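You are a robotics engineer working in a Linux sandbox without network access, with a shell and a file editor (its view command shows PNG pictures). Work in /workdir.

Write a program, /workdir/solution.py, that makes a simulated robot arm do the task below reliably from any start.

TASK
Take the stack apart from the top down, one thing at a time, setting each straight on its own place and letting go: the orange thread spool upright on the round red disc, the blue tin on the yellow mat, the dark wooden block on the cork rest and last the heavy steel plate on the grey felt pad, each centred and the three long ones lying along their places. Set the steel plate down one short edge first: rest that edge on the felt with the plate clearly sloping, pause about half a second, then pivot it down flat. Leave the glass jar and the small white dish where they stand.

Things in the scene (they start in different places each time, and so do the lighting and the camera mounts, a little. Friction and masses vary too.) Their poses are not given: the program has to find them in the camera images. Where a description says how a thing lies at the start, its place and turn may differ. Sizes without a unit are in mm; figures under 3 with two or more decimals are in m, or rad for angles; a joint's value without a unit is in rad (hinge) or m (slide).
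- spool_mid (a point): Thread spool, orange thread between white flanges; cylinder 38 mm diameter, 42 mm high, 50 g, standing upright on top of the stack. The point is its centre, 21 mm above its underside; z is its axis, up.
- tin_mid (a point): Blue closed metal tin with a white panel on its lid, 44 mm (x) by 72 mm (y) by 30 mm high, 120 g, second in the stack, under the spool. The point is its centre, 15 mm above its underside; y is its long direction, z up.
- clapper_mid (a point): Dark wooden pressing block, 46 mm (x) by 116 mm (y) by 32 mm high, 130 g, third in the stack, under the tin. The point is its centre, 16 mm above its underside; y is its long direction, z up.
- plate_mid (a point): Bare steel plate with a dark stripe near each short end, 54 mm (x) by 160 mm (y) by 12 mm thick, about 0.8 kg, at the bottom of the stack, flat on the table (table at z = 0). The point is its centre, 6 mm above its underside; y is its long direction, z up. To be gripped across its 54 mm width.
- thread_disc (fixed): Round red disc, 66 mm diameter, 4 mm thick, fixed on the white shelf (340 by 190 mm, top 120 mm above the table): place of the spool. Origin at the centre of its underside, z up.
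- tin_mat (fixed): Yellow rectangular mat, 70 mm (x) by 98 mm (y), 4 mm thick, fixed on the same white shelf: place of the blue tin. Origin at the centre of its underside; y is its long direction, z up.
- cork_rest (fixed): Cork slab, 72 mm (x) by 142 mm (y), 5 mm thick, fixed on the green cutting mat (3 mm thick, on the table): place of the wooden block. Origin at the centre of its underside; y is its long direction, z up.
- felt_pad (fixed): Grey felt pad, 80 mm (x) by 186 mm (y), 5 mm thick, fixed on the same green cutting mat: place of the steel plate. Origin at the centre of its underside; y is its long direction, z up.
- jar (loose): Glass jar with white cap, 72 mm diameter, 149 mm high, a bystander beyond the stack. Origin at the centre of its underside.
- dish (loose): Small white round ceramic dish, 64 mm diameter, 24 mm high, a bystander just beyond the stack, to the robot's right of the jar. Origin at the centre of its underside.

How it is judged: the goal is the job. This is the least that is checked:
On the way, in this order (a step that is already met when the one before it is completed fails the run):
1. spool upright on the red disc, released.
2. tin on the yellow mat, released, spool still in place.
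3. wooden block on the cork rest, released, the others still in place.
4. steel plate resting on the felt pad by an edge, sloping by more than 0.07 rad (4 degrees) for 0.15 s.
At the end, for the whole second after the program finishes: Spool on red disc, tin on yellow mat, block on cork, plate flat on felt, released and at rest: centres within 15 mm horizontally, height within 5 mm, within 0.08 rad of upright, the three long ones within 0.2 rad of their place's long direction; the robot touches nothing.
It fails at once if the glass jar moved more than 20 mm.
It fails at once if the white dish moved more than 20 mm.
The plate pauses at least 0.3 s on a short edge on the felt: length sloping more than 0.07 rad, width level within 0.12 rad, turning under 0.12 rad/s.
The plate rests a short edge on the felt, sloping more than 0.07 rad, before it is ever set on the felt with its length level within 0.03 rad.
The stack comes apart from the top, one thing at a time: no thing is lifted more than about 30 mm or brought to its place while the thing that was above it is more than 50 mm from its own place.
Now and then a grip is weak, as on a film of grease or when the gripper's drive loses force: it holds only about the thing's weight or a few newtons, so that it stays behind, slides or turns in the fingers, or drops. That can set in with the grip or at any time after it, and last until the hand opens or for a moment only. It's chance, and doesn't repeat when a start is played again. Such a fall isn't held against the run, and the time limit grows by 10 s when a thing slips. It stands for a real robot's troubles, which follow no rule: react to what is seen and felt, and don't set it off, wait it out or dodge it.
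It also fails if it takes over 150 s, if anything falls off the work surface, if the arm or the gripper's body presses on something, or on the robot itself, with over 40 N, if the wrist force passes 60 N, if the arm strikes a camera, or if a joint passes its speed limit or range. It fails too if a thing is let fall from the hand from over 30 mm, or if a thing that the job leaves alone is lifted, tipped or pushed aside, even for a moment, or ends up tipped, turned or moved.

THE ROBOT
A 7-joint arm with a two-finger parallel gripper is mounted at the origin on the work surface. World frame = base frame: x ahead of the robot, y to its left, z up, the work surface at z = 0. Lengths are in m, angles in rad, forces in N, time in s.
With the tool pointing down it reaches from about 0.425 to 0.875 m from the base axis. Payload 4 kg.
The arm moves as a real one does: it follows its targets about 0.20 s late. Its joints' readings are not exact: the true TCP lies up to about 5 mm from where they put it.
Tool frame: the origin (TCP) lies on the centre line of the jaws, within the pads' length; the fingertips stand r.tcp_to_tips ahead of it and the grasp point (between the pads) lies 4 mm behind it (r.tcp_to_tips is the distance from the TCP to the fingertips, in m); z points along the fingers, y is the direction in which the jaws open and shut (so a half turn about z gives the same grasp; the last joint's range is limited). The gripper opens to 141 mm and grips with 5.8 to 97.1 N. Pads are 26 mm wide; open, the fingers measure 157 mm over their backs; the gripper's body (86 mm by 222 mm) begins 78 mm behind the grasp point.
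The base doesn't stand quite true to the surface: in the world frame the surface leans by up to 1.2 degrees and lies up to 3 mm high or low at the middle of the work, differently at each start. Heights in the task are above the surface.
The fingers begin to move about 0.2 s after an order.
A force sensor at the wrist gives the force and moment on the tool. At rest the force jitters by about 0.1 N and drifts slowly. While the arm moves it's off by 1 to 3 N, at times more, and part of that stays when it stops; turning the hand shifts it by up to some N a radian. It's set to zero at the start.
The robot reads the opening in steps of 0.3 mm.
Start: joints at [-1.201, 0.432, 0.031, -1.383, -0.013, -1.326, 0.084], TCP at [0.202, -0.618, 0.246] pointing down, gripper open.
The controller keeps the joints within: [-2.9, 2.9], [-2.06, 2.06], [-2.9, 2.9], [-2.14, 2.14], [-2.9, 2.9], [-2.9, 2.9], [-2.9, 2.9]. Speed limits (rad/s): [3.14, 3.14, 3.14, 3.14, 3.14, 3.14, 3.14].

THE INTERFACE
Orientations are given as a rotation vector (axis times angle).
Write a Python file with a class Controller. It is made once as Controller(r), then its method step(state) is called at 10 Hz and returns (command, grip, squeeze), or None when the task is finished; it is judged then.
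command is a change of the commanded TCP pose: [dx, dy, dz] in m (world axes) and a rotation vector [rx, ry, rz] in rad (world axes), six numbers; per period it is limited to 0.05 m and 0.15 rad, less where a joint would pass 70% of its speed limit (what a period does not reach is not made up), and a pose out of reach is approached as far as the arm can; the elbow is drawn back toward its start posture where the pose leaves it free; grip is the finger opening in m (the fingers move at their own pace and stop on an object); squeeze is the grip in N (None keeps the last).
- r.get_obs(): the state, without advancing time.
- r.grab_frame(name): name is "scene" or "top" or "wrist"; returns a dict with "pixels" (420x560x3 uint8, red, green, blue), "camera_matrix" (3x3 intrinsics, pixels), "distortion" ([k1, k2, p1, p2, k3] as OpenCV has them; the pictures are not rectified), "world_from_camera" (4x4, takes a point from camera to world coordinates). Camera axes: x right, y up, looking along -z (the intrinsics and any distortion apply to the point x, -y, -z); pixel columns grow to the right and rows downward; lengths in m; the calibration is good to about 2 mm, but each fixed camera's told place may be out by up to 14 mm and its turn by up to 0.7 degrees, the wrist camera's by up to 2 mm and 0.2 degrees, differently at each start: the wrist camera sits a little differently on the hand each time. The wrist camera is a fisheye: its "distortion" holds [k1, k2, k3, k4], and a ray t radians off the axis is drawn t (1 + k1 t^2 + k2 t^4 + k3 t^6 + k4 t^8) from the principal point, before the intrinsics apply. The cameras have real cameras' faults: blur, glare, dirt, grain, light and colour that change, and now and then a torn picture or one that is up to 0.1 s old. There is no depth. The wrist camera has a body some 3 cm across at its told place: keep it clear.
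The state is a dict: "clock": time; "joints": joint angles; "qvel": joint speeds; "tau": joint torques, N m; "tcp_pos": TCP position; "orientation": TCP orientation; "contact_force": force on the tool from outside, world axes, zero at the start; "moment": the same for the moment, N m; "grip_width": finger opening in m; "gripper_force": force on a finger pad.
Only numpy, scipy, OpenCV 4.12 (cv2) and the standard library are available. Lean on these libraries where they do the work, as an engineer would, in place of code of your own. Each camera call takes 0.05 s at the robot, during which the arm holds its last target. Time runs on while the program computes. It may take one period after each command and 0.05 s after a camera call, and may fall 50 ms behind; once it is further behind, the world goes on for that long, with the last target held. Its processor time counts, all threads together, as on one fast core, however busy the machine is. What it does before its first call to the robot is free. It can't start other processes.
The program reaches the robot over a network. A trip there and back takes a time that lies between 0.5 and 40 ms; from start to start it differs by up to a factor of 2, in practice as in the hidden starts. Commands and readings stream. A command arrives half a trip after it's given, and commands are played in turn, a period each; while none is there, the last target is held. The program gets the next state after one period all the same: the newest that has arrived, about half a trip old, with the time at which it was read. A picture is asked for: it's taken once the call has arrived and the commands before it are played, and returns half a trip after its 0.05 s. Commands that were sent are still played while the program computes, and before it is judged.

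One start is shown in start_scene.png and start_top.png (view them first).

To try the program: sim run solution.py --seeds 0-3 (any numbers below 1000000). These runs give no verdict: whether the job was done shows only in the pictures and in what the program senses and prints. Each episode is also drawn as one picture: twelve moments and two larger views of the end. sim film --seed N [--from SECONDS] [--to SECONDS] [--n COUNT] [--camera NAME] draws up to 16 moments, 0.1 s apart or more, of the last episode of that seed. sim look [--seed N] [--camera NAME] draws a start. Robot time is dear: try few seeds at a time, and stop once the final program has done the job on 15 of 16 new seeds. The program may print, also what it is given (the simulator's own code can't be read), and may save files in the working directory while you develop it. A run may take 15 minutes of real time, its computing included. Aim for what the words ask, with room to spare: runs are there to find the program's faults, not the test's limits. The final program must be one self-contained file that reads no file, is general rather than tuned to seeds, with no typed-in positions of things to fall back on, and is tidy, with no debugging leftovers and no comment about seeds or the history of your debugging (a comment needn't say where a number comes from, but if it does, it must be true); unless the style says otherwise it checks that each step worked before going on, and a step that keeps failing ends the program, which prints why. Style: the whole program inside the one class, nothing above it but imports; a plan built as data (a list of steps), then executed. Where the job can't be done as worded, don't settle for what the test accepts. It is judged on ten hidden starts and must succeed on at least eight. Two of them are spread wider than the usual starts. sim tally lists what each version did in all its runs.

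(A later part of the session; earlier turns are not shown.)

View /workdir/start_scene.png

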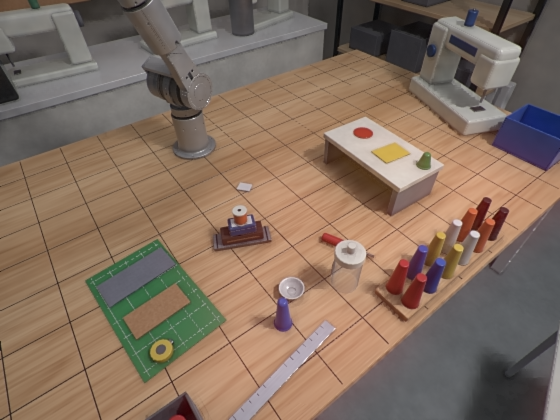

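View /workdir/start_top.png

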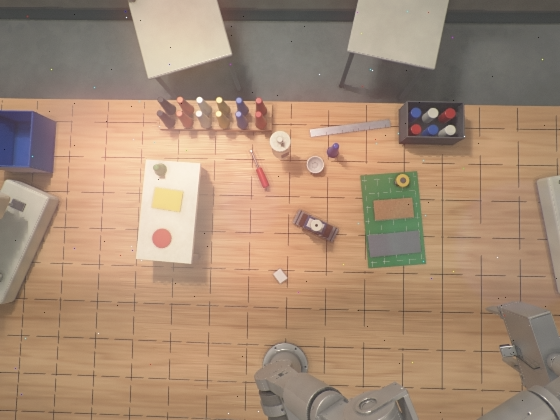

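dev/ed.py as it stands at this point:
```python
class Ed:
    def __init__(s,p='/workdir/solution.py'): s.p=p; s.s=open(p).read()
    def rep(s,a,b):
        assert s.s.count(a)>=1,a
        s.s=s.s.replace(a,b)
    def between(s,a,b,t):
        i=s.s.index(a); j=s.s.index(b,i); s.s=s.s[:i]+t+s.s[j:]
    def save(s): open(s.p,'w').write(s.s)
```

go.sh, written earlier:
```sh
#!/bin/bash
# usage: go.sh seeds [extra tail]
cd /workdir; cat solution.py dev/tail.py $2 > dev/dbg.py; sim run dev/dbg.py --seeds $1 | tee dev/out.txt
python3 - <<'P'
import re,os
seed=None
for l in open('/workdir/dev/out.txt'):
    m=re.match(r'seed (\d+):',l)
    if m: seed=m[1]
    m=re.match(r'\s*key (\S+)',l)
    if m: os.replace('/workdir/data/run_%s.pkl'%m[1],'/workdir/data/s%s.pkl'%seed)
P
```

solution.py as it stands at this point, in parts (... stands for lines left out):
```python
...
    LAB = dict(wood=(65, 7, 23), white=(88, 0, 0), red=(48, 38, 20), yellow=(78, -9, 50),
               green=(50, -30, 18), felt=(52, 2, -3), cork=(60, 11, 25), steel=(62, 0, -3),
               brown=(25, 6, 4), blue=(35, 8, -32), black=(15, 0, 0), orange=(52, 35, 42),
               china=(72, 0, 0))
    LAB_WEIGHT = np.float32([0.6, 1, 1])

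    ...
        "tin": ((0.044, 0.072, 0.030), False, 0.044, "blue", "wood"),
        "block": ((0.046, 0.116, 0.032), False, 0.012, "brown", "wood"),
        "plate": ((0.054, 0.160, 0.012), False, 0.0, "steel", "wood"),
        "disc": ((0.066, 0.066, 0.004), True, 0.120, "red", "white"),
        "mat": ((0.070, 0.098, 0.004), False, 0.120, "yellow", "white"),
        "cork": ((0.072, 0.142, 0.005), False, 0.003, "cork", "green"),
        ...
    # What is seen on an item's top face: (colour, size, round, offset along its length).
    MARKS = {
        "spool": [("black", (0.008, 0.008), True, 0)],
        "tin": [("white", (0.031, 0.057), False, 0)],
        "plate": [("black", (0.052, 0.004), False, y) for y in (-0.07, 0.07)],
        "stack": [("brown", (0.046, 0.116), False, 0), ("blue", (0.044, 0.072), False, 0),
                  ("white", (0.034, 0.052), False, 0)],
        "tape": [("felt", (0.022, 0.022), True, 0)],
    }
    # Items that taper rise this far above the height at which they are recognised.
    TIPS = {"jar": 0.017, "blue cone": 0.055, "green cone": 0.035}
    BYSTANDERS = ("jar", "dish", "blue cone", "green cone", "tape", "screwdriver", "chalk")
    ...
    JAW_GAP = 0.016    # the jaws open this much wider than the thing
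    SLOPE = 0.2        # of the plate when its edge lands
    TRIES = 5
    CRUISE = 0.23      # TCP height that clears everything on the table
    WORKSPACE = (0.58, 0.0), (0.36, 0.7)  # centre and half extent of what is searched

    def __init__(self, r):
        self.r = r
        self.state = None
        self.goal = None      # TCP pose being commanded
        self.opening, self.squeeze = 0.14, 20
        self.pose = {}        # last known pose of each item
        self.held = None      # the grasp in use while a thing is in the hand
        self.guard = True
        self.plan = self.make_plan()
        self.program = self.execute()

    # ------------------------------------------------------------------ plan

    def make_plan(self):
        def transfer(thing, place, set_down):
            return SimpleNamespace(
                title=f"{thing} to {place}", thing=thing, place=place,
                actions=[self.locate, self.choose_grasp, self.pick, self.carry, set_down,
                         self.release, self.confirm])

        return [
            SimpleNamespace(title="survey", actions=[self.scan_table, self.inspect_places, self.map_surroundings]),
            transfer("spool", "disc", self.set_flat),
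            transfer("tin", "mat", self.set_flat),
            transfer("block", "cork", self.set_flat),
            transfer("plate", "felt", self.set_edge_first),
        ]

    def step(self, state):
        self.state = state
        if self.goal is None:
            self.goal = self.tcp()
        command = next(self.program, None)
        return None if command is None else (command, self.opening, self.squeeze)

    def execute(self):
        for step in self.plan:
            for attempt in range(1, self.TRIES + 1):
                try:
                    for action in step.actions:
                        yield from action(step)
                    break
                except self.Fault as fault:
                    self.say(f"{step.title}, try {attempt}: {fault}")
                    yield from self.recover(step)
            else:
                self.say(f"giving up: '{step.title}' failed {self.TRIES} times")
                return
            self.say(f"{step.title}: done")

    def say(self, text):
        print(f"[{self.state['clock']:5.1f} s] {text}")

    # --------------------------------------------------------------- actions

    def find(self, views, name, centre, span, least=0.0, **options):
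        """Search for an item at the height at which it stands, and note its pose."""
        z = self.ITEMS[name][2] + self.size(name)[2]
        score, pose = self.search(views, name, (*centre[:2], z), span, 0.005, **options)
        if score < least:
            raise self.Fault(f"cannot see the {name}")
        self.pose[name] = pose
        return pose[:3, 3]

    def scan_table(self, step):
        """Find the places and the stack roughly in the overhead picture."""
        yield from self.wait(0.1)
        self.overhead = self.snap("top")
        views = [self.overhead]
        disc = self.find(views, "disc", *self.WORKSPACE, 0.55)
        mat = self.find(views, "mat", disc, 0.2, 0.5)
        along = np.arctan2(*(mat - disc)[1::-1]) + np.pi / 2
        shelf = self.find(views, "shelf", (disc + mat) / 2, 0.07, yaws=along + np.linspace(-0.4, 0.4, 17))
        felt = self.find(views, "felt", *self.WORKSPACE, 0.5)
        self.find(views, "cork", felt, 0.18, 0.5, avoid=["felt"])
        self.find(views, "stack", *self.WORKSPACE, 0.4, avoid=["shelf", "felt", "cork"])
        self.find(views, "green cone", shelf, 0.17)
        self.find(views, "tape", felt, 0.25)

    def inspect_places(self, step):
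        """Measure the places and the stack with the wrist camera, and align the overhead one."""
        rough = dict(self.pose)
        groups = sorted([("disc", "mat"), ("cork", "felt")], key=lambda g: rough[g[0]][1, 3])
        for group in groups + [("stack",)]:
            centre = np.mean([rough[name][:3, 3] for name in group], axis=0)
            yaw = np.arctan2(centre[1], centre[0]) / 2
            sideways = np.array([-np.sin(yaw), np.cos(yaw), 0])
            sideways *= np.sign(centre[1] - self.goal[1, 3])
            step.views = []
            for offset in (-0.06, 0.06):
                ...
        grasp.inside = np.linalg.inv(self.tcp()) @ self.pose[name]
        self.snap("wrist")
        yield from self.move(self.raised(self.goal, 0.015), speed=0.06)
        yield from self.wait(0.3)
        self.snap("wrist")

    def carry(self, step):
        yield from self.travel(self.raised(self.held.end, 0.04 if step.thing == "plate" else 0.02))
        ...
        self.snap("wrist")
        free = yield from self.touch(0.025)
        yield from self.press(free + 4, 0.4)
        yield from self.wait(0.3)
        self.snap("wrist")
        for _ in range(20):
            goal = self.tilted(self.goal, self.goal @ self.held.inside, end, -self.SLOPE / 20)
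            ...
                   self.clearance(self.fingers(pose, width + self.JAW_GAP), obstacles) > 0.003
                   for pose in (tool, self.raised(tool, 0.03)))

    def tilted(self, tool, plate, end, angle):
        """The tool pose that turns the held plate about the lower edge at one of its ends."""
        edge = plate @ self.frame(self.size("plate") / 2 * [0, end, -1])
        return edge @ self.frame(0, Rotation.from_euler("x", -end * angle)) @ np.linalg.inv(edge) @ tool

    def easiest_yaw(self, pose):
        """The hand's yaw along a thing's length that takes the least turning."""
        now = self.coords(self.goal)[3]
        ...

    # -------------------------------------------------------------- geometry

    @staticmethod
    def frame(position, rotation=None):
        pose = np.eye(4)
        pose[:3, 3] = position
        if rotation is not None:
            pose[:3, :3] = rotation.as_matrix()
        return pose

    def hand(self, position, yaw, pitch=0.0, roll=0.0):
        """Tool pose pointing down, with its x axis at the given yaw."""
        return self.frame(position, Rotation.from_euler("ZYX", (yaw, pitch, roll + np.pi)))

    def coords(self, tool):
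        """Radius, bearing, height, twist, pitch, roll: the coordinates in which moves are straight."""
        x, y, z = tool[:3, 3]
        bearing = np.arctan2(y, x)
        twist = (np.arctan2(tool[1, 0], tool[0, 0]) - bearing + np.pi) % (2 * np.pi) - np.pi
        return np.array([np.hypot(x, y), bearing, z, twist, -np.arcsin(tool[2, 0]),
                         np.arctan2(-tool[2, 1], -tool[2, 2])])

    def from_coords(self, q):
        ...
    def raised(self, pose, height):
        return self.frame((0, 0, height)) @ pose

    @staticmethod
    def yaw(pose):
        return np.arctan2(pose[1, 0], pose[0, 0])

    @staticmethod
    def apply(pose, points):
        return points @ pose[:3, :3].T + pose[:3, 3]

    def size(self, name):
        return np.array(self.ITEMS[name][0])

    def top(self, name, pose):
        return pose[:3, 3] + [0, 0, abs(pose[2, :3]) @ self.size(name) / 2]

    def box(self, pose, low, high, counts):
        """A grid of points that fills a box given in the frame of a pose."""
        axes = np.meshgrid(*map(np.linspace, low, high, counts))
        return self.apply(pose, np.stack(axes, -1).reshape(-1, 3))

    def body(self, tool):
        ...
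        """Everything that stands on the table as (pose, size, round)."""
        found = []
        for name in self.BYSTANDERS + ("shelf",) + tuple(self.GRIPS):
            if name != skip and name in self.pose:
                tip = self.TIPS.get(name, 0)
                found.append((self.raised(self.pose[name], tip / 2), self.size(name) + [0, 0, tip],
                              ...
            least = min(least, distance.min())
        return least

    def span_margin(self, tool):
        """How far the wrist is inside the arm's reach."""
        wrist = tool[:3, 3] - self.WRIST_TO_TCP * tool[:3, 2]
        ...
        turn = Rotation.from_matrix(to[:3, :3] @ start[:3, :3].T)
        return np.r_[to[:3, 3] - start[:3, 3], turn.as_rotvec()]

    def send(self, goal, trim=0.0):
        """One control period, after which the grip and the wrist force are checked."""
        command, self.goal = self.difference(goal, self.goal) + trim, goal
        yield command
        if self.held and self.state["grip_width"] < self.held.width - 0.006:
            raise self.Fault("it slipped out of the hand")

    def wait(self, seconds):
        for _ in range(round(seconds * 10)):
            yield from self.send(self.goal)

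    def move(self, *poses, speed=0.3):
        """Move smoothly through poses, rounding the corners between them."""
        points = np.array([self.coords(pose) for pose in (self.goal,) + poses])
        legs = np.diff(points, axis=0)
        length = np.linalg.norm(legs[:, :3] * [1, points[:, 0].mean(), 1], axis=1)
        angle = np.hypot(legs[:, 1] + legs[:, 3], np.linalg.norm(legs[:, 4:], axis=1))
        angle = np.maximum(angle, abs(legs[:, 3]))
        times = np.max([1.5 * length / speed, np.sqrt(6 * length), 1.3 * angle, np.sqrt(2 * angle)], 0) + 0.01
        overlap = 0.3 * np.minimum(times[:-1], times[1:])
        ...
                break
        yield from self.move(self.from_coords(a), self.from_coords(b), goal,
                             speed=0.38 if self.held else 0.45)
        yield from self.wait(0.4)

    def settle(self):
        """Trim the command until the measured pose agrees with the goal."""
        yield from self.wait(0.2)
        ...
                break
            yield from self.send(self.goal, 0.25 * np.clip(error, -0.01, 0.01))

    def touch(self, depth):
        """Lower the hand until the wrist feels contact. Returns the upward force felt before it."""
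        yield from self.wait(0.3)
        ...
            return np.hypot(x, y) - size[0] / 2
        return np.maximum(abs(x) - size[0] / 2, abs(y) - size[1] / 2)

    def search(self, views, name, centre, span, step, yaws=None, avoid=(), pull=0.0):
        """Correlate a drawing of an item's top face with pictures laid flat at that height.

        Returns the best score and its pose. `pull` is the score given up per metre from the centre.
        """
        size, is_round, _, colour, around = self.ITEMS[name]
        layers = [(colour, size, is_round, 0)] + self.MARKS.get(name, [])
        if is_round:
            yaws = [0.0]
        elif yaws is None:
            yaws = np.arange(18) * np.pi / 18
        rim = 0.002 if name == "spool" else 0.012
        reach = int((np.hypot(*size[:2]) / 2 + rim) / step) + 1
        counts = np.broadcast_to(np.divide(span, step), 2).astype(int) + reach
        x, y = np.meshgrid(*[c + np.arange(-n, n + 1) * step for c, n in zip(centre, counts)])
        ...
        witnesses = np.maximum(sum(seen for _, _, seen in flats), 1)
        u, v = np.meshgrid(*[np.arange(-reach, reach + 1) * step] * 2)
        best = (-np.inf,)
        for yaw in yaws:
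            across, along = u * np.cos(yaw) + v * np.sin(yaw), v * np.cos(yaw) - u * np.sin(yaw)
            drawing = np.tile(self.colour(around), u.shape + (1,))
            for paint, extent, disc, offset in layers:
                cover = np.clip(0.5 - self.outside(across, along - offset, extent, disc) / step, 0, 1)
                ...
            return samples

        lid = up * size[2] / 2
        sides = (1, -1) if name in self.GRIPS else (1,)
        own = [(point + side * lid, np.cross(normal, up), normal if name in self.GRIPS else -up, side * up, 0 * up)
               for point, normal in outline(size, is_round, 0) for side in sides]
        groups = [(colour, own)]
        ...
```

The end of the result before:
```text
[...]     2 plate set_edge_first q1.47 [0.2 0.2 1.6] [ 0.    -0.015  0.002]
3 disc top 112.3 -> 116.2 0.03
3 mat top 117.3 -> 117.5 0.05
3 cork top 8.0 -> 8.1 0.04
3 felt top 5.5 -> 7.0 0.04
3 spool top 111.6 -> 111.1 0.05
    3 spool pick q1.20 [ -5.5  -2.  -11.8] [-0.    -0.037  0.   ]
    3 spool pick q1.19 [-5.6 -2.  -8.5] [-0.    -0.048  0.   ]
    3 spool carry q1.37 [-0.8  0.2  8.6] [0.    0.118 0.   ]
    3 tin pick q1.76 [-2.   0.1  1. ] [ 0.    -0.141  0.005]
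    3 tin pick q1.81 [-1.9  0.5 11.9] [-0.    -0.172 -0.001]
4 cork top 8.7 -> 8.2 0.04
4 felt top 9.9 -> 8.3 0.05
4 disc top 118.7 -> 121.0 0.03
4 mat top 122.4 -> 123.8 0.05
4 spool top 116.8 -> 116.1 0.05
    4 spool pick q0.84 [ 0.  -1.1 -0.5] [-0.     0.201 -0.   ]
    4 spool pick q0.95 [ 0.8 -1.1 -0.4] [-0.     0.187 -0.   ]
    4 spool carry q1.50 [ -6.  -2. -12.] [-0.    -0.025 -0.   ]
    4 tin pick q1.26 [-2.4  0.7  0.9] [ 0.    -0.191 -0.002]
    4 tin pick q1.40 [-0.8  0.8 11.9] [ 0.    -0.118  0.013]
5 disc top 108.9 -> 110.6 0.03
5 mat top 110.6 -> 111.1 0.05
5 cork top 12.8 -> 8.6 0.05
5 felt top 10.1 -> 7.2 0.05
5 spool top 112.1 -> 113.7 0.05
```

```bash
cd /workdir; python3 - <<'E'
import sys; sys.path.insert(0,'dev')
from ed import Ed
e=Ed()
e.rep('''               china=(72, 0, 0))''','''               china=(72, 0, 0))''')
e.rep('''        "disc": ((''','''        "spool lying": ((0.038, 0.042, 0.0), False, 0.0, "white", "wood"),
        "tin on side": ((0.030, 0.072, 0.044), False, 0.0, "blue", "wood"),
        "tin on end": ((0.044, 0.030, 0.072), False, 0.0, "blue", "wood"),
        "tin upturned": ((0.044, 0.072, 0.030), False, 0.0, "blue", "wood"),
        "block on side": ((0.032, 0.116, 0.046), False, 0.0, "brown", "wood"),
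        "disc": ((''')
e.rep('''        "tin": [("white"''','''        "spool lying": [("orange", (0.035, 0.034), False, 0)],
        "tin": [("white"''')
e.rep('''    # Items that taper''','''    # The ways a thing can come to rest: the item it then looks like, and its turn in degrees.
    POSTURES = {
        "spool": {"spool": (0, 0, 0), "spool lying": (90, 0, 0)},
        "tin": {"tin": (0, 0, 0), "tin on side": (0, 90, 0), "tin on end": (90, 0, 0),
                "tin upturned": (0, 180, 0)},
        "block": {"block": (0, 0, 0), "block on side": (0, 90, 0)},
        "plate": {"plate": (0, 0, 0)},
    }
    # Items that taper''')
e.between("    TRIES = 5","    def scan_table",'''    CRUISE = 0.23      # TCP height that clears everything on the table
    WORKSPACE = (0.58, 0.0), (0.36, 0.7)  # centre and half extent of what is searched
    TOLERANCE = 0.007, 0.08  # offset and turn with which a thing counts as in its place
    TRIES = 6

    def __init__(self, r):
        self.r = r
        self.state = None
        self.goal = None      # TCP pose being commanded
        self.opening, self.squeeze = 0.14, 20
        self.pose = {}        # last known pose of each item
        self.belief = {}      # how well each thing's pose is known: "rough", "exact" or "lost"
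        self.overhead = None  # the overhead picture of the start
        self.plane = None     # table height as a function of (x, y, 1)
        self.held = None      # the grasp in use while a thing is in the hand
        self.plan = self.make_plan()
        self.program = self.execute()

    # ------------------------------------------------------------------ plan

    def make_plan(self):
        def entry(title, actions, thing=None, place=None):
            return SimpleNamespace(title=title, actions=actions, thing=thing, place=place,
                                   done=False, failures=0, owes_edge=self.set_edge_first in actions)

        def transfer(thing, place, set_down):
            return entry(f"{thing} onto {place}",
                         [self.locate, self.choose_grasp, self.pick, self.carry, set_down,
                          self.release, self.confirm], thing, place)

        return [
            entry("survey", [self.scan_table, self.inspect_places, self.map_surroundings]),
            transfer("spool", "disc", self.set_flat),
            transfer("tin", "mat", self.set_flat),
            transfer("block", "cork", self.set_flat),
            transfer("plate", "felt", self.set_edge_first),
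        ]

    def step(self, state):
        self.state = state
        if self.goal is None:
            self.goal = self.tcp()
        command = next(self.program, None)
        return None if command is None else (command, self.opening, self.squeeze)

    def execute(self):
        """Always work on the first step that is not done; a fault restarts it."""
        while step := next((step for step in self.plan if not step.done), None):
            try:
                for action in step.actions:
                    if not step.done:
                        yield from action(step)
                step.done = True
                self.say(f"{step.title}: done")
            except self.Fault as fault:
                step.failures += 1
                self.say(f"{step.title}: {fault}")
                yield from self.recover(step)
                if step.failures == self.TRIES:
                    self.say(f"giving up: '{step.title}' failed {self.TRIES} times, last because {fault}")
                    return

    def recover(self, step):
        """Empty the hand and lift it clear. What a falling thing may have hit is checked again."""
        try:
            if self.held:
                yield from self.put_back(step)
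            else:
                yield from self.move(self.raised(self.goal, 0.04))
        except self.Fault as fault:
            self.say(f"while recovering: {fault}")
        if self.belief.get(step.thing) == "lost":
            for earlier in self.plan[1:self.plan.index(step)]:
                if np.linalg.norm((self.pose[earlier.place] - self.pose[step.thing])[:2, 3]) < 0.13:
                    earlier.done = False

    def say(self, text):
        print(f"[{self.state['clock']:5.1f} s] {text}")

    # ---------------------------------------------------------------- survey

    def find(self, views, name, centre, span, least=0.0, **options):
        """Search for an item at the height at which it stands, and note its pose."""
        z = self.ITEMS[name][2] + self.size(name)[2]
        score, pose = self.search(views, name, (*centre[:2], z), span, 0.005, **options)
        if score < least:
            raise self.Fault(f"the {name} cannot be seen")
        self.pose[name] = pose
        return pose[:3, 3]

''')
e.between("    def inspect_places","    def tilted(",'''    def stereo_pair(self, centre):
        """Two wrist pictures from above a point, taken a hand's width apart."""
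        yaw = np.arctan2(centre[1], centre[0]) / 2
        sideways = np.array([-np.sin(yaw), np.cos(yaw), 0]) * (1 if centre[1] > self.goal[1, 3] else -1)
        self.opening = 0.14
        views = []
        for offset in (-0.06, 0.06):
            yield from self.travel(self.viewpoint(centre + offset * sideways, yaw, self.CRUISE, 0.07),
                                   self.CRUISE)
            yield from self.wait(0.2)
            views.append(self.snap("wrist"))
        return views

    def inspect_places(self, step):
        """Measure the places and the stack with the wrist camera, and align the overhead one."""
        rough = dict(self.pose)
        groups = sorted([("disc", "mat"), ("cork", "felt")], key=lambda group: rough[group[0]][1, 3])
        for group in groups + [("stack",)]:
            views = yield from self.stereo_pair(np.mean([rough[name][:3, 3] for name in group], axis=0))
            for name in group:
                score, pose = self.search(views, name, self.top(name, rough[name]), 0.04, 0.002,
                                          yaws=self.yaw(rough[name]) + np.linspace(-0.3, 0.3, 9))
                if score < 0.4:
                    raise self.Fault(f"the {name} cannot be seen from close by")
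                if name != "stack":
                    pose = self.fit(views, name, pose, (0.006, 0.006, 0.018, 0, 0, 0.07), swell=0.8)[1]
                self.pose[name] = pose
            if "disc" in group:
                shift = np.mean([(self.pose[name] - rough[name])[:3, 3] for name in group], axis=0)
                self.pose["shelf"] = self.fit(views, "shelf", self.frame(shift) @ rough["shelf"],
                                              (0.012, 0.012, 0, 0, 0, 0.07))[1]
        step.views = views
        before, after = (np.array([poses[name][:2, 3] for name in sum(groups, ())])
                         for poses in (rough, self.pose))
        flat = cv2.estimateAffinePartial2D(before, after)[0]
        correction = self.frame((*flat[:, 2], 0), Rotation.from_euler("z", self.yaw(flat)))
        for pose in (self.overhead.pose, self.pose["green cone"], self.pose["tape"]):
            pose[:3, 3] *= np.hypot(*flat[:, 0])
            pose[:] = correction @ pose

    def map_surroundings(self, step):
        """Find the table's plane and what stands around the stack; parallax tells tall from low."""
        yield from self.wait(0.1)
        stack = self.pose["stack"]
        taken = ["shelf", "felt", "cork", "stack"]
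        for name in ("jar", "dish", "blue cone", "screwdriver", "chalk"):
            span, pull = (0.45, 0) if name in ("jar", "dish") else (0.3, 0.6)
            self.find([self.overhead, step.views[-1]], name, stack[:3, 3], span, avoid=taken, pull=pull)
            taken.append(name)
        spool = self.search(step.views, "spool", (*stack[:2, 3], self.height("spool") + 0.021), 0.035, 0.002)[1]
        quality, spool = self.fit(step.views, "spool", spool, (0.005, 0.005, 0.012, 0, 0, 0), swell=0.8)
        if quality < self.CLEAR_EDGE:
            raise self.Fault("the spool cannot be seen on the stack")
        for name in self.GRIPS:
            self.pose[name] = (spool if name == "spool" else stack).copy()
            self.pose[name][2, 3] = spool[2, 3] + self.height(name) - self.height("spool")
            self.belief[name] = "rough"
        names = ("disc", "mat", "cork", "felt", "spool")
        rows = [(*self.pose[name][:2, 3], 1) for name in names] + [(0.2, 0, 0), (0, 0.2, 0)]
        levels = [self.pose[name][2, 3] - self.height(name) for name in names] + [0, 0]
        self.plane = np.linalg.lstsq(rows, levels)[0]
        for name in self.BYSTANDERS:
            self.pose[name][2, 3] = self.table(self.pose[name][:3, 3]) + self.height(name)

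    # -------------------------------------------------------- finding a thing

    def locate(self, step):
        """Measure the thing's pose, searching for it if need be. It may be in place already."""
        name = step.thing
        if self.belief[name] == "lost" or not (yield from self.look_closely(name)):
            self.belief[name] = "lost"
            yield from self.hunt(name)
        step.done = self.in_place(step) and not step.owes_edge

    def in_place(self, step):
        offset = np.linalg.inv(self.pose[step.place]) @ self.pose[step.thing]
        turn = 0 if self.ITEMS[step.thing][1] else abs(np.sin(self.yaw(offset)))
        return (np.hypot(*offset[:2, 3]) < self.TOLERANCE[0] and turn < self.TOLERANCE[1]
                and offset[2, 2] > 0.9)

    def look_closely(self, name):
        """Refine a thing's pose from just above it. Returns whether it was there."""
        known = self.pose[name]
        form, turn = self.posture(name, known)
        guess = self.level(known @ turn.T)
        yaw = self.yaw(self.goal) if self.ITEMS[form][1] else self.easiest_yaw(guess)
        top = self.top(name, known)
        self.opening = 0.11
        yield from self.travel(self.viewpoint(top, yaw, top[2] + 0.05, 0.04))
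        yield from self.wait(0.1)
        view = self.snap("wrist")
        spans = (0.005, 0.005, 0, 0, 0, 0.07)
        quality = 0
        if self.belief[name] == "exact":
            quality, pose = self.fit([view], form, guess, spans)
            quality *= abs(pose - guess)[:2, 3].max() < 0.0045
        if quality < self.CLEAR_EDGE:
            picture = self.single_out(view, form, guess) if name == "block" else view
            score, pose = self.search([picture], form, self.top(form, guess), 0.035, 0.002,
                                      yaws=self.yaw(guess) + np.linspace(-0.4, 0.4, 11),
                                      arounds=[None] if name == "block" else self.backdrops(guess))
            quality, pose = self.fit([view], form, pose, spans)
            quality *= score > 0.3
        if quality < self.CLEAR_EDGE:
            return False
        self.pose[name], self.belief[name] = pose @ turn, "exact"
        return True

    def hunt(self, name):
        """Search from above for a thing that fell, in every posture and on every level."""
        last = self.pose[name][:3, 3]
        stations = [self.pose[item][:3, 3] for item in ("stack", "shelf", "felt")]
        for centre in [last] + sorted(stations, key=lambda station: np.linalg.norm(station - last)):
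            views = yield from self.stereo_pair(centre)
            for _, form, pose in self.sightings(views, name, centre)[:2]:
                self.pose[name], self.belief[name] = pose @ self.turn(name, form), "rough"
                if (yield from self.look_closely(name)):
                    if form in ("tin on side", "tin on end"):
                        yield from self.find_lid()
                    self.say(f"found the {form}")
                    return
                self.belief[name] = "lost"
        raise self.Fault(f"the {name} is nowhere to be seen")

    def sightings(self, views, name, centre):
        """Likely poses of a fallen thing near a point as (merit, posture, pose), best first."""
        others = [thing for thing in self.GRIPS if thing != name and self.belief[thing] != "lost"]
        levels = [(centre, self.table(centre) + 0.003, 0.26, ["shelf", "jar", "dish", "blue cone", "tape"])]
        for item in ["shelf"] + others:
            top = self.top(item, self.pose[item])
            if np.linalg.norm((top - centre)[:2]) < (0.35 if item == "shelf" else 0.12):
                levels.append((top, top[2], 0.17 if item == "shelf" else 0.06, ["green cone"]))
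        found = []
        for (middle, floor, span, avoid), form in itertools.product(levels, self.POSTURES[name]):
            guess = self.frame((*middle[:2], floor + abs(self.turn(name, form)[2, :3]) @ self.size(name) / 2))
            higher = [thing for thing in others if self.top(thing, self.pose[thing])[2] > floor + 0.015]
            score, pose = self.search(views, form, self.top(form, guess), span, 0.004, avoid=avoid + higher,
                                      arounds=["white"] if floor > 0.1 else ["wood", "green"], pull=0.2)
            if score > 0.35:
                quality, pose = self.fit(views, form, pose, (0.007, 0.007, 0.012, 0, 0, 0.14))
                if quality > self.CLEAR_EDGE:
                    found.append((score * quality * (1.15 if form == name else 1), form, pose))
        return sorted(found, key=lambda sighting: -sighting[0])

    def find_lid(self):
        """Look at a toppled tin from one side to learn which of its faces is the lid."""
        pose = self.pose["tin"]
        side = 1 if pose[:2, 2] @ pose[:2, 3] > 0 else -1
        lid = pose[:3, 3] + side * pose[:3, 2] * self.size("tin")[2] / 2
        yield from self.travel(self.viewpoint(lid + side * 0.1 * pose[:3, 2], self.yaw(self.goal),
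                                              self.goal[2, 3], 0.09))
        yield from self.wait(0.1)
        view = self.snap("wrist")
        face, top = cv2.remap(view.lab, self.project(view, np.array([[lid, self.top("tin", pose)]])),
                              None, cv2.INTER_LINEAR)[0]
        white = face[2] / (face[0] + 10) > 0.5 * top[2] / (top[0] + 10)
        if white != (side == 1):
            self.pose["tin"] = pose @ self.frame(0, Rotation.from_euler("y", np.pi))

    def backdrops(self, pose):
        return ["white"] if pose[2, 3] > 0.11 else ["wood", "green"]

    # --------------------------------------------------------- moving a thing

    def choose_grasp(self, step):
        """Pick a grasp; where the hand has no room, first push the thing into the open."""
        name = step.thing
        step.grasp = self.best_grasp(name, self.pose[name], step.place)
        if step.grasp is None:
            yield from self.push_clear(name, step.place)
            yield from self.locate(step)
            step.grasp = self.best_grasp(name, self.pose[name], step.place)
            if step.grasp is None:
                raise self.Fault("the hand has no room to grip it")

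    def pick(self, step):
        name, grasp = step.thing, step.grasp
        self.opening, self.squeeze = grasp.width + self.JAW_GAP, self.GRIPS[name][0]
        depth = self.top(name, self.pose[name])[2] - self.fingers(grasp.tool, 0)[:, 2].min()
        yield from self.travel(self.raised(grasp.tool, depth + 0.012))
        yield from self.settle()
        if name == "plate":
            error = yield from self.feel_for_floor(grasp.tool, self.GRIPS[name][1])
            self.pose[name] = self.raised(self.pose[name], error)
        else:
            yield from self.move(grasp.tool, speed=0.06, limit=10)
            yield from self.settle()
        self.opening = 0.0
        yield from self.wait(0.7)
        if abs(self.state["grip_width"] - grasp.width) > 0.005:
            self.opening, self.belief[name] = grasp.width + self.JAW_GAP, "lost"
            yield from self.wait(0.6)
            raise self.Fault("the jaws did not close on it as expected")
        grasp.tool = self.tcp()
        grasp.inside = np.linalg.inv(grasp.tool) @ self.pose[name]
        grasp.inside[1, 3] = 0
        self.held = grasp
        self.check_squeeze()
        before = self.sag()
        yield from self.move(self.raised(self.goal, 0.015), speed=0.06)
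        yield from self.wait(0.3)
        self.check_squeeze()
        if self.sag() - before > 0.006:
            raise self.Fault("it slid in the fingers")

    def grip_is_weak(self):
        return self.state["gripper_force"] < 0.5 * self.squeeze

    def check_squeeze(self):
        if self.grip_is_weak():
            raise self.Fault("the grip has lost its force")

    def sag(self):
        """How much lower than expected the held thing appears in the wrist picture."""
        expected = self.tcp() @ self.held.inside
        form, turn = self.posture(self.held.name, expected)
        pose = self.fit([self.snap("wrist")], form, self.raised(expected @ turn.T, -0.005),
                        (0, 0, 0.015, 0, 0, 0))[1]
        return expected[2, 3] - pose[2, 3]

    def carry(self, step):
        grasp = self.held
        grasp.end = grasp.target @ np.linalg.inv(grasp.inside)
        grasp.end = self.from_coords(self.coords(grasp.end) * [1, 1, 1, 1, 1, 0])
        grasp.landing = grasp.end
        if step.thing == "plate":
            grasp.landing = self.tilted(grasp.end, grasp.inside, grasp.low_end, self.SLOPE)
        yield from self.travel(self.raised(grasp.landing, 0.02))
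        yield from self.settle()

    def land(self, tool):
        """Lower the held thing until it touches. Returns the wrist's force while it hung free."""
        free = self.state["contact_force"][2]
        yield from self.move(self.raised(tool, 0.007), speed=0.03, limit=6, stop=True)
        free, _ = yield from self.touch(0.025, free)
        return free

    def set_flat(self, step):
        free = yield from self.land(self.held.landing)
        yield from self.press(free + 3, 0.4)

    def set_edge_first(self, step):
        """Land the plate's low edge where it belongs, pause, and pivot about that edge."""
        grasp = self.held
        free = yield from self.land(grasp.landing)
        yield from self.press(free + 4, 0.4)
        yield from self.wait(0.5)
        sloping, firm = self.tcp()[2, 3], not self.grip_is_weak()
        for _ in range(20):
            goal = self.tilted(self.goal, grasp.inside, grasp.low_end, -self.SLOPE / 20)
            yield from self.send(self.raised(goal, self.give(free + 5)))
        yield from self.press(free + 9, 0.7)
        expected = (grasp.landing - grasp.end)[2, 3]
        if firm and abs(sloping - self.tcp()[2, 3] - expected) < 0.4 * expected:
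            step.owes_edge = False

    def release(self, step):
        grasp, self.held = self.held, None
        self.pose[step.thing] = self.tcp() @ grasp.inside
        self.opening = grasp.width + self.JAW_GAP
        yield from self.wait(0.6)
        if self.state["grip_width"] < grasp.width + 0.004:
            yield from self.wait(0.6)
        height = self.top(step.thing, self.pose[step.thing])[2] - self.fingers(self.goal, 0)[:, 2].min()
        yield from self.move(self.raised(self.goal, height + 0.015))

    def confirm(self, step):
        yield from self.locate(step)
        if not step.done:
            raise self.Fault("it was not seen to rest on its edge" if step.owes_edge
                             else "it does not sit as it should yet")

    def put_back(self, step):
        """Set the held thing down where it was taken."""
        tool = self.held.tool
        if np.linalg.norm((tool - self.goal)[:2, 3]) > 0.01:
            yield from self.travel(self.raised(tool, 0.02))
        yield from self.move(tool, speed=0.04, limit=8, stop=True)
        yield from self.wait(0.3)
        taken = self.pose[step.thing]
        yield from self.release(step)
        self.pose[step.thing] = taken

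    def note_fall(self):
        """The hand is empty. A thing lost right over its start or its place is still about there."""
        grasp, self.held = self.held, None
        last = self.tcp() @ grasp.inside
        spot = min((self.pose[grasp.name], grasp.target), key=lambda p: np.linalg.norm((p - last)[:3, 3]))
        near = np.linalg.norm((spot - last)[:2, 3]) < 0.015 and last[2, 3] - spot[2, 3] < 0.05
        self.pose[grasp.name], self.belief[grasp.name] = (spot, "rough") if near else (last, "lost")

    def push_clear(self, name, place):
        push = self.best_push(name, place)
        if push is None:
            raise self.Fault("the hand has no room to grip it or to push it")
        tool, shift = push
        self.say(f"no room for the hand: pushing the {name} {np.linalg.norm(shift) * 1000:.0f} mm clear")
        self.opening = 0.0
        yield from self.wait(0.9)
        yield from self.travel(tool @ self.frame((0, 0, -0.07)))
        yield from self.settle()
        yield from self.move(self.raised(tool, 0.012), speed=0.06, limit=10)
        yield from self.settle()
        yield from self.feel_for_floor(tool, self.PUSH_HEIGHT)
        self.belief[name] = "rough"
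        yield from self.move(self.frame(shift * (1 + self.PUSH_GAP / np.linalg.norm(shift))) @ self.goal,
                             speed=0.05)
        yield from self.wait(0.3)
        self.pose[name] = self.frame(shift) @ self.pose[name]
        yield from self.move(self.frame([0, 0, 0.012] - 0.006 * shift / np.linalg.norm(shift)) @ self.goal,
                             self.goal @ self.frame((0, 0, -0.07)))

    # ------------------------------------------------------- choosing a grasp

    def best_grasp(self, name, pose, place):
        """The plainest grasp that leaves the hand room both at the thing and at its place.

        A toppled thing is righted on the way by tilting the hand. Where one move cannot do that,
        it is set on its place lying on its side, facing so that the next move can.
        """
        spot = self.pose[place]
        bearing = np.arctan2(spot[1, 3], spot[0, 3])

        def targets(form, yaws):
            turn = self.turn(name, form)
            centre = self.top(place, spot) + [0, 0, abs(turn[2, :3]) @ self.size(name) / 2]
            return [self.frame(centre, Rotation.from_euler("z", yaw)) @ turn for yaw in yaws]

        count = 12 if self.ITEMS[name][1] else 2
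        grasp = self.grasp_for(name, pose, targets(name, self.yaw(spot) + np.arange(count) * 2 * np.pi / count))
        if grasp is None and pose[2, 2] < 0.9:
            across = bearing + np.pi / 2 * (not self.ITEMS[name][1])
            grasp = self.grasp_for(name, pose, targets(list(self.POSTURES[name])[1], (across, across + np.pi)))
        return grasp

    def grasp_for(self, name, pose, targets):
        """The cheapest feasible grasp that takes a thing from a pose to one of the targets."""
        size, obstacles = self.size(name), self.obstacles(name)
        form, turn = self.posture(name, pose)
        count = 12 if self.ITEMS[form][1] else 4
        righting = pose[2, :3] @ targets[0][2, :3] < 0.9
        pitches = (0.785, 0.6, 0.97) if righting else (0, 0.26, 0.52, 0.72)
        options = []
        for yaw in self.yaw(pose @ turn.T) + np.arange(count) * 2 * np.pi / count:
            level = self.hand(pose[:3, 3], yaw)
            length, width, height = size if count == 12 else abs(level[:3, :3].T @ pose[:3, :3]) @ size
            shifts = [s for s in (0, 0.007, 0.015, 0.03) if s <= max(length / 2 - 0.02, 0.007 * righting)]
            for pitch, shift in itertools.product(*({*v, *-np.array(v)} for v in (pitches, shifts))):
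                tool = self.hand(pose[:3, 3] + shift * level[:3, 0], yaw, pitch)
                lift = pose[2, 3] - height / 2 + self.GRIPS[name][1] - self.fingers(tool, 0)[:, 2].min()
                tool = self.raised(tool, max(lift - 0.006, 0) if righting else lift)
                if width < 0.12 and self.reachable(tool):
                    cost = 4 * abs(pitch - np.sign(pitch) * pitches[0]) + 50 * abs(shift) + 30 * width
                    options.append((cost + 0.3 * abs(self.coords(tool)[3] - self.coords(self.goal)[3]), tool, width))
        for _, tool, width in sorted(options, key=lambda option: option[0]):
            inside = np.linalg.inv(tool) @ pose
            ends = [(target @ np.linalg.inv(inside), target) for target in targets]
            ends = [(end, target) for end, target in ends if end[2, 2] < -0.55 and abs(end[2, 1]) < 0.1
                    and self.reachable(end) and self.fingers(end, 0)[:, 2].min() > self.underside(name, target) + 0.001]
            if not ends or not self.has_room(tool, width, obstacles, self.underside(name, pose)):
                continue
            for end, target in sorted(ends, key=lambda e: abs(self.coords(e[0])[3] - self.coords(tool)[3])):
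                floor = self.underside(name, target)
                landings = {0: end} if name != "plate" else {
                    side: self.tilted(end, inside, side, self.SLOPE) for side in (1, -1)}
                for side in sorted(landings, key=lambda side: landings[side][2, 2]):
                    if all(self.has_room(hand, width, obstacles, floor) for hand in (end, landings[side])):
                        return SimpleNamespace(name=name, tool=tool, inside=inside, width=width,
                                               target=target, low_end=side)
        return None

    def has_room(self, tool, width, obstacles, floor):
        """Whether the open hand can come straight down to a pose."""
        body, fingers = self.body(tool), self.fingers(tool, width + self.JAW_GAP)
        return (self.reachable(tool) and body[:, 2].min() > floor + 0.012
                and self.clearance(body, obstacles, from_above=True) > 0.008
                and self.clearance(fingers, obstacles, from_above=True) > 0.003)

    def best_push(self, name, place):
        """The shortest push with closed fingers after which the thing can be gripped: (tool, shift)."""
        pose, half = self.pose[name], self.size(name) / 2
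        obstacles = self.obstacles(name)
        floor = self.underside(name, pose)
        in_way = [item for item in obstacles if item[0][2, 3] + item[1][2] / 2 > floor + 0.004]
        in_way += [(self.pose[item], self.size(item) + [0.05, 0.03, 0.02], False) for item in ("cork", "felt")]
        shape = self.box(self.raised(pose, 0.003), -half, half, (4, 10, 2))
        yaw = self.yaw(pose @ self.posture(name, pose)[1].T)
        ways = [np.array([np.cos(angle), np.sin(angle), 0]) for angle in yaw + np.arange(4) * np.pi / 2]
        tools = [self.pusher(name, way, obstacles) for way in ways]
        snug = min(self.clearance(shape, in_way), 0.01) - 0.001
        for distance, (way, tool) in itertools.product((0.03, 0.05, 0.07, 0.09, 0.12), zip(ways, tools)):
            if tool is None:
                continue
            shift = distance * way
            end = self.frame(shift) @ tool
            if (self.clearance(np.vstack([shape + s * shift for s in (0.3, 0.6, 0.9, 1.15)]), in_way) > snug
                    and self.reachable(end) and self.clearance(self.body(end), obstacles) > 0.008
                    and self.best_grasp(name, self.frame(shift - 0.012 * way) @ pose, place)
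                    and self.best_grasp(name, self.frame(shift) @ pose, place)):
                return tool, shift
        return None

    def pusher(self, name, way, obstacles):
        """A clear pose for the closed fingers just behind a thing, leaning over it if need be."""
        pose = self.pose[name]
        floor, top = self.underside(name, pose), self.top(name, pose)[2]
        back = abs(way @ pose[:3, :3]) @ self.size(name) / 2 + self.PUSH_GAP
        for lean, swing, side in itertools.product((0, 0.3, 0.55, 0.75), (0, 0.4, -0.4, 0.8, -0.8), (0, 1)):
            tool = self.hand(pose[:3, 3], np.arctan2(way[1], way[0]) + swing + side * np.pi, lean * (1 - 2 * side))
            tips = self.box(tool, (-0.013, -0.008, -0.082), (0.013, 0.008, self.r.tcp_to_tips), (2, 2, 46))
            rise = floor + self.PUSH_HEIGHT - tips[:, 2].min()
            ahead = ((tips[tips[:, 2] + rise < top + 0.003] - pose[:3, 3]) @ way).max()
            tool = self.frame([0, 0, rise] - (ahead + back) * way) @ tool
            entry = tool @ self.frame((0, 0, -0.07))
            if self.reachable(tool) and self.has_room(entry, 0, obstacles, floor) and all(
                    self.clearance(self.body(hand), obstacles) > 0.008
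                    and self.clearance(self.fingers(hand, 0), obstacles) > 0.004
                    for hand in (tool, self.raised(tool, 0.012))):
                return tool
        return None

''')
e.between("    def tilted(","    def easiest_yaw",'''    def tilted(self, tool, inside, end, angle):
        """The tool pose that turns the held plate about the lower edge at one of its ends."""
        edge = tool @ inside @ self.frame(self.size("plate") / 2 * [0, end, -1])
        return edge @ self.frame(0, Rotation.from_euler("x", -end * angle)) @ np.linalg.inv(edge) @ tool

''')
e.rep("    TRIES = 6\n","    CLEAR_EDGE = 0.75  # least mean edge contrast of a fit that is believed\n    PUSH_HEIGHT, PUSH_GAP = 0.003, 0.005  # of the fingertips above the floor and behind the thing\n    TRIES = 6\n")
e.rep('''    def box(self''','''    def underside(self, name, pose):
        return 2 * pose[2, 3] - self.top(name, pose)[2]

    def height(self, name):
        """Height of an item's centre above the table at the start."""
        return self.ITEMS[name][2] + self.size(name)[2] / 2

    def table(self, point):
        return self.plane @ (point[0], point[1], 1)

    def level(self, pose):
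        return self.frame(pose[:3, 3], Rotation.from_euler("z", self.yaw(pose)))

    def turn(self, name, form):
        return self.frame(0, Rotation.from_rotvec(self.POSTURES[name][form], degrees=True))

    def posture(self, name, pose):
        """How a thing lies: the item it looks like, and the turn from that item's frame to its own."""
        options = [(form, turn) for form in self.POSTURES[name]
                   for turn in (self.turn(name, form), self.turn(name, form).T)]
        if self.ITEMS[name][1] and abs(pose[2, 2]) < 0.7:
            axis = self.frame(pose[:3, 3], Rotation.from_euler("z", np.arctan2(pose[0, 2], -pose[1, 2])))
            return options[-1][0], np.linalg.inv(axis) @ pose
        return max(options, key=lambda option: (pose @ option[1].T)[2, 2])

    def box(self''')
e.between("    @staticmethod\n    def clearance","    def span_margin",'''    @staticmethod
    def clearance(points, obstacles, from_above=False):
        """Least distance of points from obstacles; `from_above` counts the space under them as solid."""
        least = np.inf
        for pose, size, is_round in obstacles:
            local = (points - pose[:3, 3]) @ pose[:3, :3]
            gap = abs(local) - size / 2
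            if from_above:
                gap[:, 2] = local[:, 2] - size[2] / 2
            if is_round:
                gap[:, 0], gap[:, 1] = np.hypot(*local[:, :2].T) - size[0] / 2, -1
            distance = np.linalg.norm(np.maximum(gap, 0), axis=1) + np.minimum(gap.max(1), 0)
            least = min(least, distance.min())
        return least

    def reachable(self, tool):
        return self.span_margin(tool) > 0 and abs(self.coords(tool)[3]) < self.MAX_TWIST

''')
e.rep("            if name != skip and name in self.pose:","            if name != skip and name in self.pose and self.belief.get(name) != \"lost\":")
e.between("    def send(self","    def wait(",'''    def send(self, goal, trim=0.0):
        """One control period, after which the grip and the wrist force are checked."""
        command, self.goal = self.difference(goal, self.goal) + trim, goal
        yield command
        if self.held and self.state["grip_width"] < self.held.width - 0.005:
            self.note_fall()
            raise self.Fault("it slipped out of the hand")
        if np.linalg.norm(self.state["contact_force"]) > 35 and command[2] <= 0:
            yield from self.back_off()
            raise self.Fault("the hand ran into something")

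    def back_off(self):
        """Take back the travel that the arm has not made yet."""
        goal = self.raised(self.tcp(), 0.002)
        command, self.goal = self.difference(goal, self.goal), goal
        yield command

''')
e.rep('''    def move(self, *poses, speed=0.3):
        """Move smoothly through poses, rounding the corners between them."""
''','''    def move(self, *poses, speed=0.3, limit=np.inf, stop=False):
        """Move smoothly through poses, rounding the corners between them.

        An upward force that grows by `limit` is a fault, or with `stop` just ends the move.
        """
        force = self.state["contact_force"][2]
''')
e.rep('''@ legs))
''','''@ legs))
            if self.state["contact_force"][2] - force > limit:
                yield from self.back_off()
                if stop:
                    return
                raise self.Fault("the fingers landed on something")
''')
e.between("    def touch(self","    def give(",'''    def touch(self, depth, free):
        """Lower the hand until the wrist feels more than the force `free` it felt before.

        Returns that force as last seen, and the TCP's height at contact.
        """
        yield from self.wait(0.2)
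        forces = [free] * 2
        for _ in range(round(depth / 0.001)):
            forces.append(self.state["contact_force"][2])
            free = np.median(forces)
            if forces[-1] - free > 3:
                height = self.tcp()[2, 3]
                yield from self.send(self.raised(self.goal, max(height - self.goal[2, 3], 0)))
                return free, height
            yield from self.send(self.raised(self.goal, -0.001))
        raise self.Fault("no surface was felt below")

    def feel_for_floor(self, tool, gap):
        """Touch the floor with the fingertips near a pose meant to be `gap` above it, and rise by that gap.

        Returns how much higher the floor is than was thought.
        """
        free = self.state["contact_force"][2]
        yield from self.move(self.raised(tool, 0.005), speed=0.04, limit=8, stop=True)
        free, height = yield from self.touch(0.022, free)
        error = height + gap - tool[2, 3]
        if error > 0.009:
            raise self.Fault("the fingers landed on something")
        for _ in range(10):
            yield from self.send(self.raised(tool, error + 0.0025))
            if self.state["contact_force"][2] - free < 4:
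                break
        yield from self.send(self.raised(tool, error))
        yield from self.wait(0.3)
        return error

''')
# search with several surroundings
e.rep("yaws=None, avoid=(), pull=0.0):","yaws=None, avoid=(), pull=0.0, arounds=(None,)):")
e.rep("Returns the best score and its pose. `pull` is the score given up per metre from the centre.","Returns the best score and its pose. `pull` is the score given up per metre from the centre;\n        `arounds` are the colours it may lie on, if not the usual one.")
e.rep("        size, is_round, _, colour, around = self.ITEMS[name]\n","        size, is_round, _, colour, usual = self.ITEMS[name]\n")
e.rep("        for yaw in yaws:\n            across,","        for yaw, around in itertools.product(yaws, arounds):\n            across,")
e.rep("np.tile(self.colour(around), u","np.tile(self.colour(around or usual), u")
e.rep('''        rim = 0.002 if name == "spool" else 0.012\n''','''        rim = 0.012
        if name == "spool":  # known by its hole, whatever it stands on
            rim, arounds = 0.002, [usual]
''')
e.rep('''        sides = (1, -1) if name in self.GRIPS else (1,)
''','''        solid = any(name in forms for forms in self.POSTURES.values()) and size[2] > 0
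        sides = (1, -1) if solid else (1,)
''')
e.rep("normal if name in self.GRIPS else -up","normal if solid else -up")
e.rep("        yield from self.wait(0.4)\n\n    def settle","        yield from self.wait(0.3)\n\n    def settle")
e.save()
E
cat >> dev/tail.py <<'E'
    def sag(s):
        x=super().sag(); s.SG=getattr(s,'SG',[])+[x]
        if len(s.SG)==2: s.say('sag %.1f %.1f'%(s.SG[0]*1e3,s.SG[1]*1e3)); s.SG=[]
        return x
    def in_place(s,step):
        o=np.linalg.inv(s.pose[step.place])@s.pose[step.thing]
        if np.hypot(*o[:2,3])<.05: s.say('  offset %s yaw %.3f q %.2f'%((o[:3,3]*1e3).round(1),np.sin(s.yaw(o)),s.FT[-1][3]))
        return super().in_place(step)
    def carry(s,step):
        g=s.held; q=s.coords(g.tool)
        if abs(q[4])>.05 or abs(g.inside[0,3])>.005 or g.width>.06: s.say('  grasp pitch %.2f shift %.3f width %.3f'%(q[4],g.inside[0,3],g.width))
        yield from super().carry(step)
E
dev/go.sh 3-5
```

```text
seed 3: ran (115.38 s, 3.89 s of it while the program computed)
  peaks (forces smoothed over 0.04 s; joint_speed as a share of its limit): {'wrist_N': 15.69, 'joint_speed': 0.35}
  printed:
    [ 14.2 s] survey: done
    [ 20.7 s] sag 19.9 19.4
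    [ 28.1 s]   offset [ 0.  -2.6 24.4] yaw -0.502 q 2.15
    [ 28.1 s] spool onto disc: done
    [ 34.9 s] sag 5.3 3.7
    [ 42.5 s]   offset [-2.6 -2.1 18.2] yaw -0.003 q 2.46
    [ 42.5 s] tin onto mat: done
    [ 49.9 s] sag 4.3 9.1
    [ 66.5 s] found the block
    [ 66.5 s]   offset [-1.4 -7.2 25.2] yaw -0.011 q 0.80
    [ 66.5 s] block onto cork: it does not sit as it should yet
    [ 68.3 s]   offset [ 3.2 -9.4 25.2] yaw 0.004 q 1.20
    [ 72.8 s] sag 5.3 12.1
    [ 72.8 s] block onto cork: it slid in the fingers
    [ 76.0 s]   offset [  3.7 -10.   25.2] yaw 0.005 q 1.43
    [ 80.1 s] sag 9.3 13.0
    [ 84.9 s]   offset [ 3.8 -0.3 25.2] yaw 0.006 q 0.76
    [ 84.9 s] block onto cork: done
    [ 93.4 s] plate onto felt: the grip has lost its force
    [102.0 s] sag 3.7 3.7
    [113.8 s]   offset [-2.3 -1.1 11.4] yaw 0.000 q 1.12
    [113.8 s] plate onto felt: done
    key 44703_-340
seed 4: ran (105.93 s, 2.61 s of it while the program computed)
  peaks (forces smoothed over 0.04 s; joint_speed as a share of its limit): {'wrist_N': 13.16, 'joint_speed': 0.37}
  printed:
    [ 13.5 s] survey: done
    [ 21.4 s] sag 5.0 11.3
    [ 21.4 s] spool onto disc: it slid in the fingers
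    [ 30.9 s] sag 5.6 12.1
    [ 30.9 s] spool onto disc: it slid in the fingers
    [ 40.5 s] sag 3.9 6.6
    [ 47.5 s]   offset [ 2.1  0.5 26.2] yaw 0.503 q 2.36
    [ 47.5 s] spool onto disc: done
    [ 54.5 s] sag 6.8 3.5
    [ 61.5 s]   offset [-0.2 -0.  19.3] yaw 0.008 q 2.30
    [ 61.5 s] tin onto mat: done
    [ 66.9 s] block onto cork: the grip has lost its force
    [ 72.5 s] block onto cork: the grip has lost its force
    [ 79.1 s] sag 14.9 5.0
    [ 86.3 s]   offset [-1.7  1.4 17.6] yaw 0.009 q 0.87
    [ 86.3 s] block onto cork: done
    [ 94.0 s] sag 3.4 3.4
    [104.4 s]   offset [ 0.8 -0.2 11.7] yaw 0.005 q 1.50
    [104.4 s] plate onto felt: done
    key 45953_-236
seed 5: ran (106.72 s, 2.57 s of it while the program computed)
  peaks (forces smoothed over 0.04 s; joint_speed as a share of its limit): {'wrist_N': 15.7, 'joint_speed': 0.35}
  printed:
    [ 14.6 s] survey: done
    [ 22.3 s] sag 2.6 12.6
    [ 22.3 s] spool onto disc: it slid in the fingers
    [ 29.5 s] spool onto disc: the grip has lost its force
    [ 36.4 s] sag 8.0 8.9
    [ 37.1 s] spool onto disc: it slipped out of the hand
    [ 42.9 s] sag 10.2 9.3
    [ 50.8 s]   offset [-2.1 -3.  22.2] yaw -0.503 q 2.01
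    [ 50.8 s] spool onto disc: done
    [ 58.3 s] sag 7.8 5.3
    [ 69.3 s]   offset [-3.2 -6.2 22.9] yaw -0.002 q 2.53
    [ 69.3 s] tin onto mat: done
    [ 78.4 s] sag 17.9 13.0
    [ 85.3 s]   offset [-2.   0.2 26.3] yaw 0.006 q 1.10
    [ 85.3 s] block onto cork: done
    [ 94.6 s] sag 4.5 8.3
    [105.2 s]   offset [-1.   1.6 11.3] yaw 0.006 q 1.40
    [105.2 s] plate onto felt: done
    key 45702_-594
seed 3 drawn, picture: /workdir/pics/film_14_3.png
seed 4 drawn, picture: /workdir/pics/film_14_4.png
seed 5 drawn, picture: /workdir/pics/film_14_5.png
3 run
```

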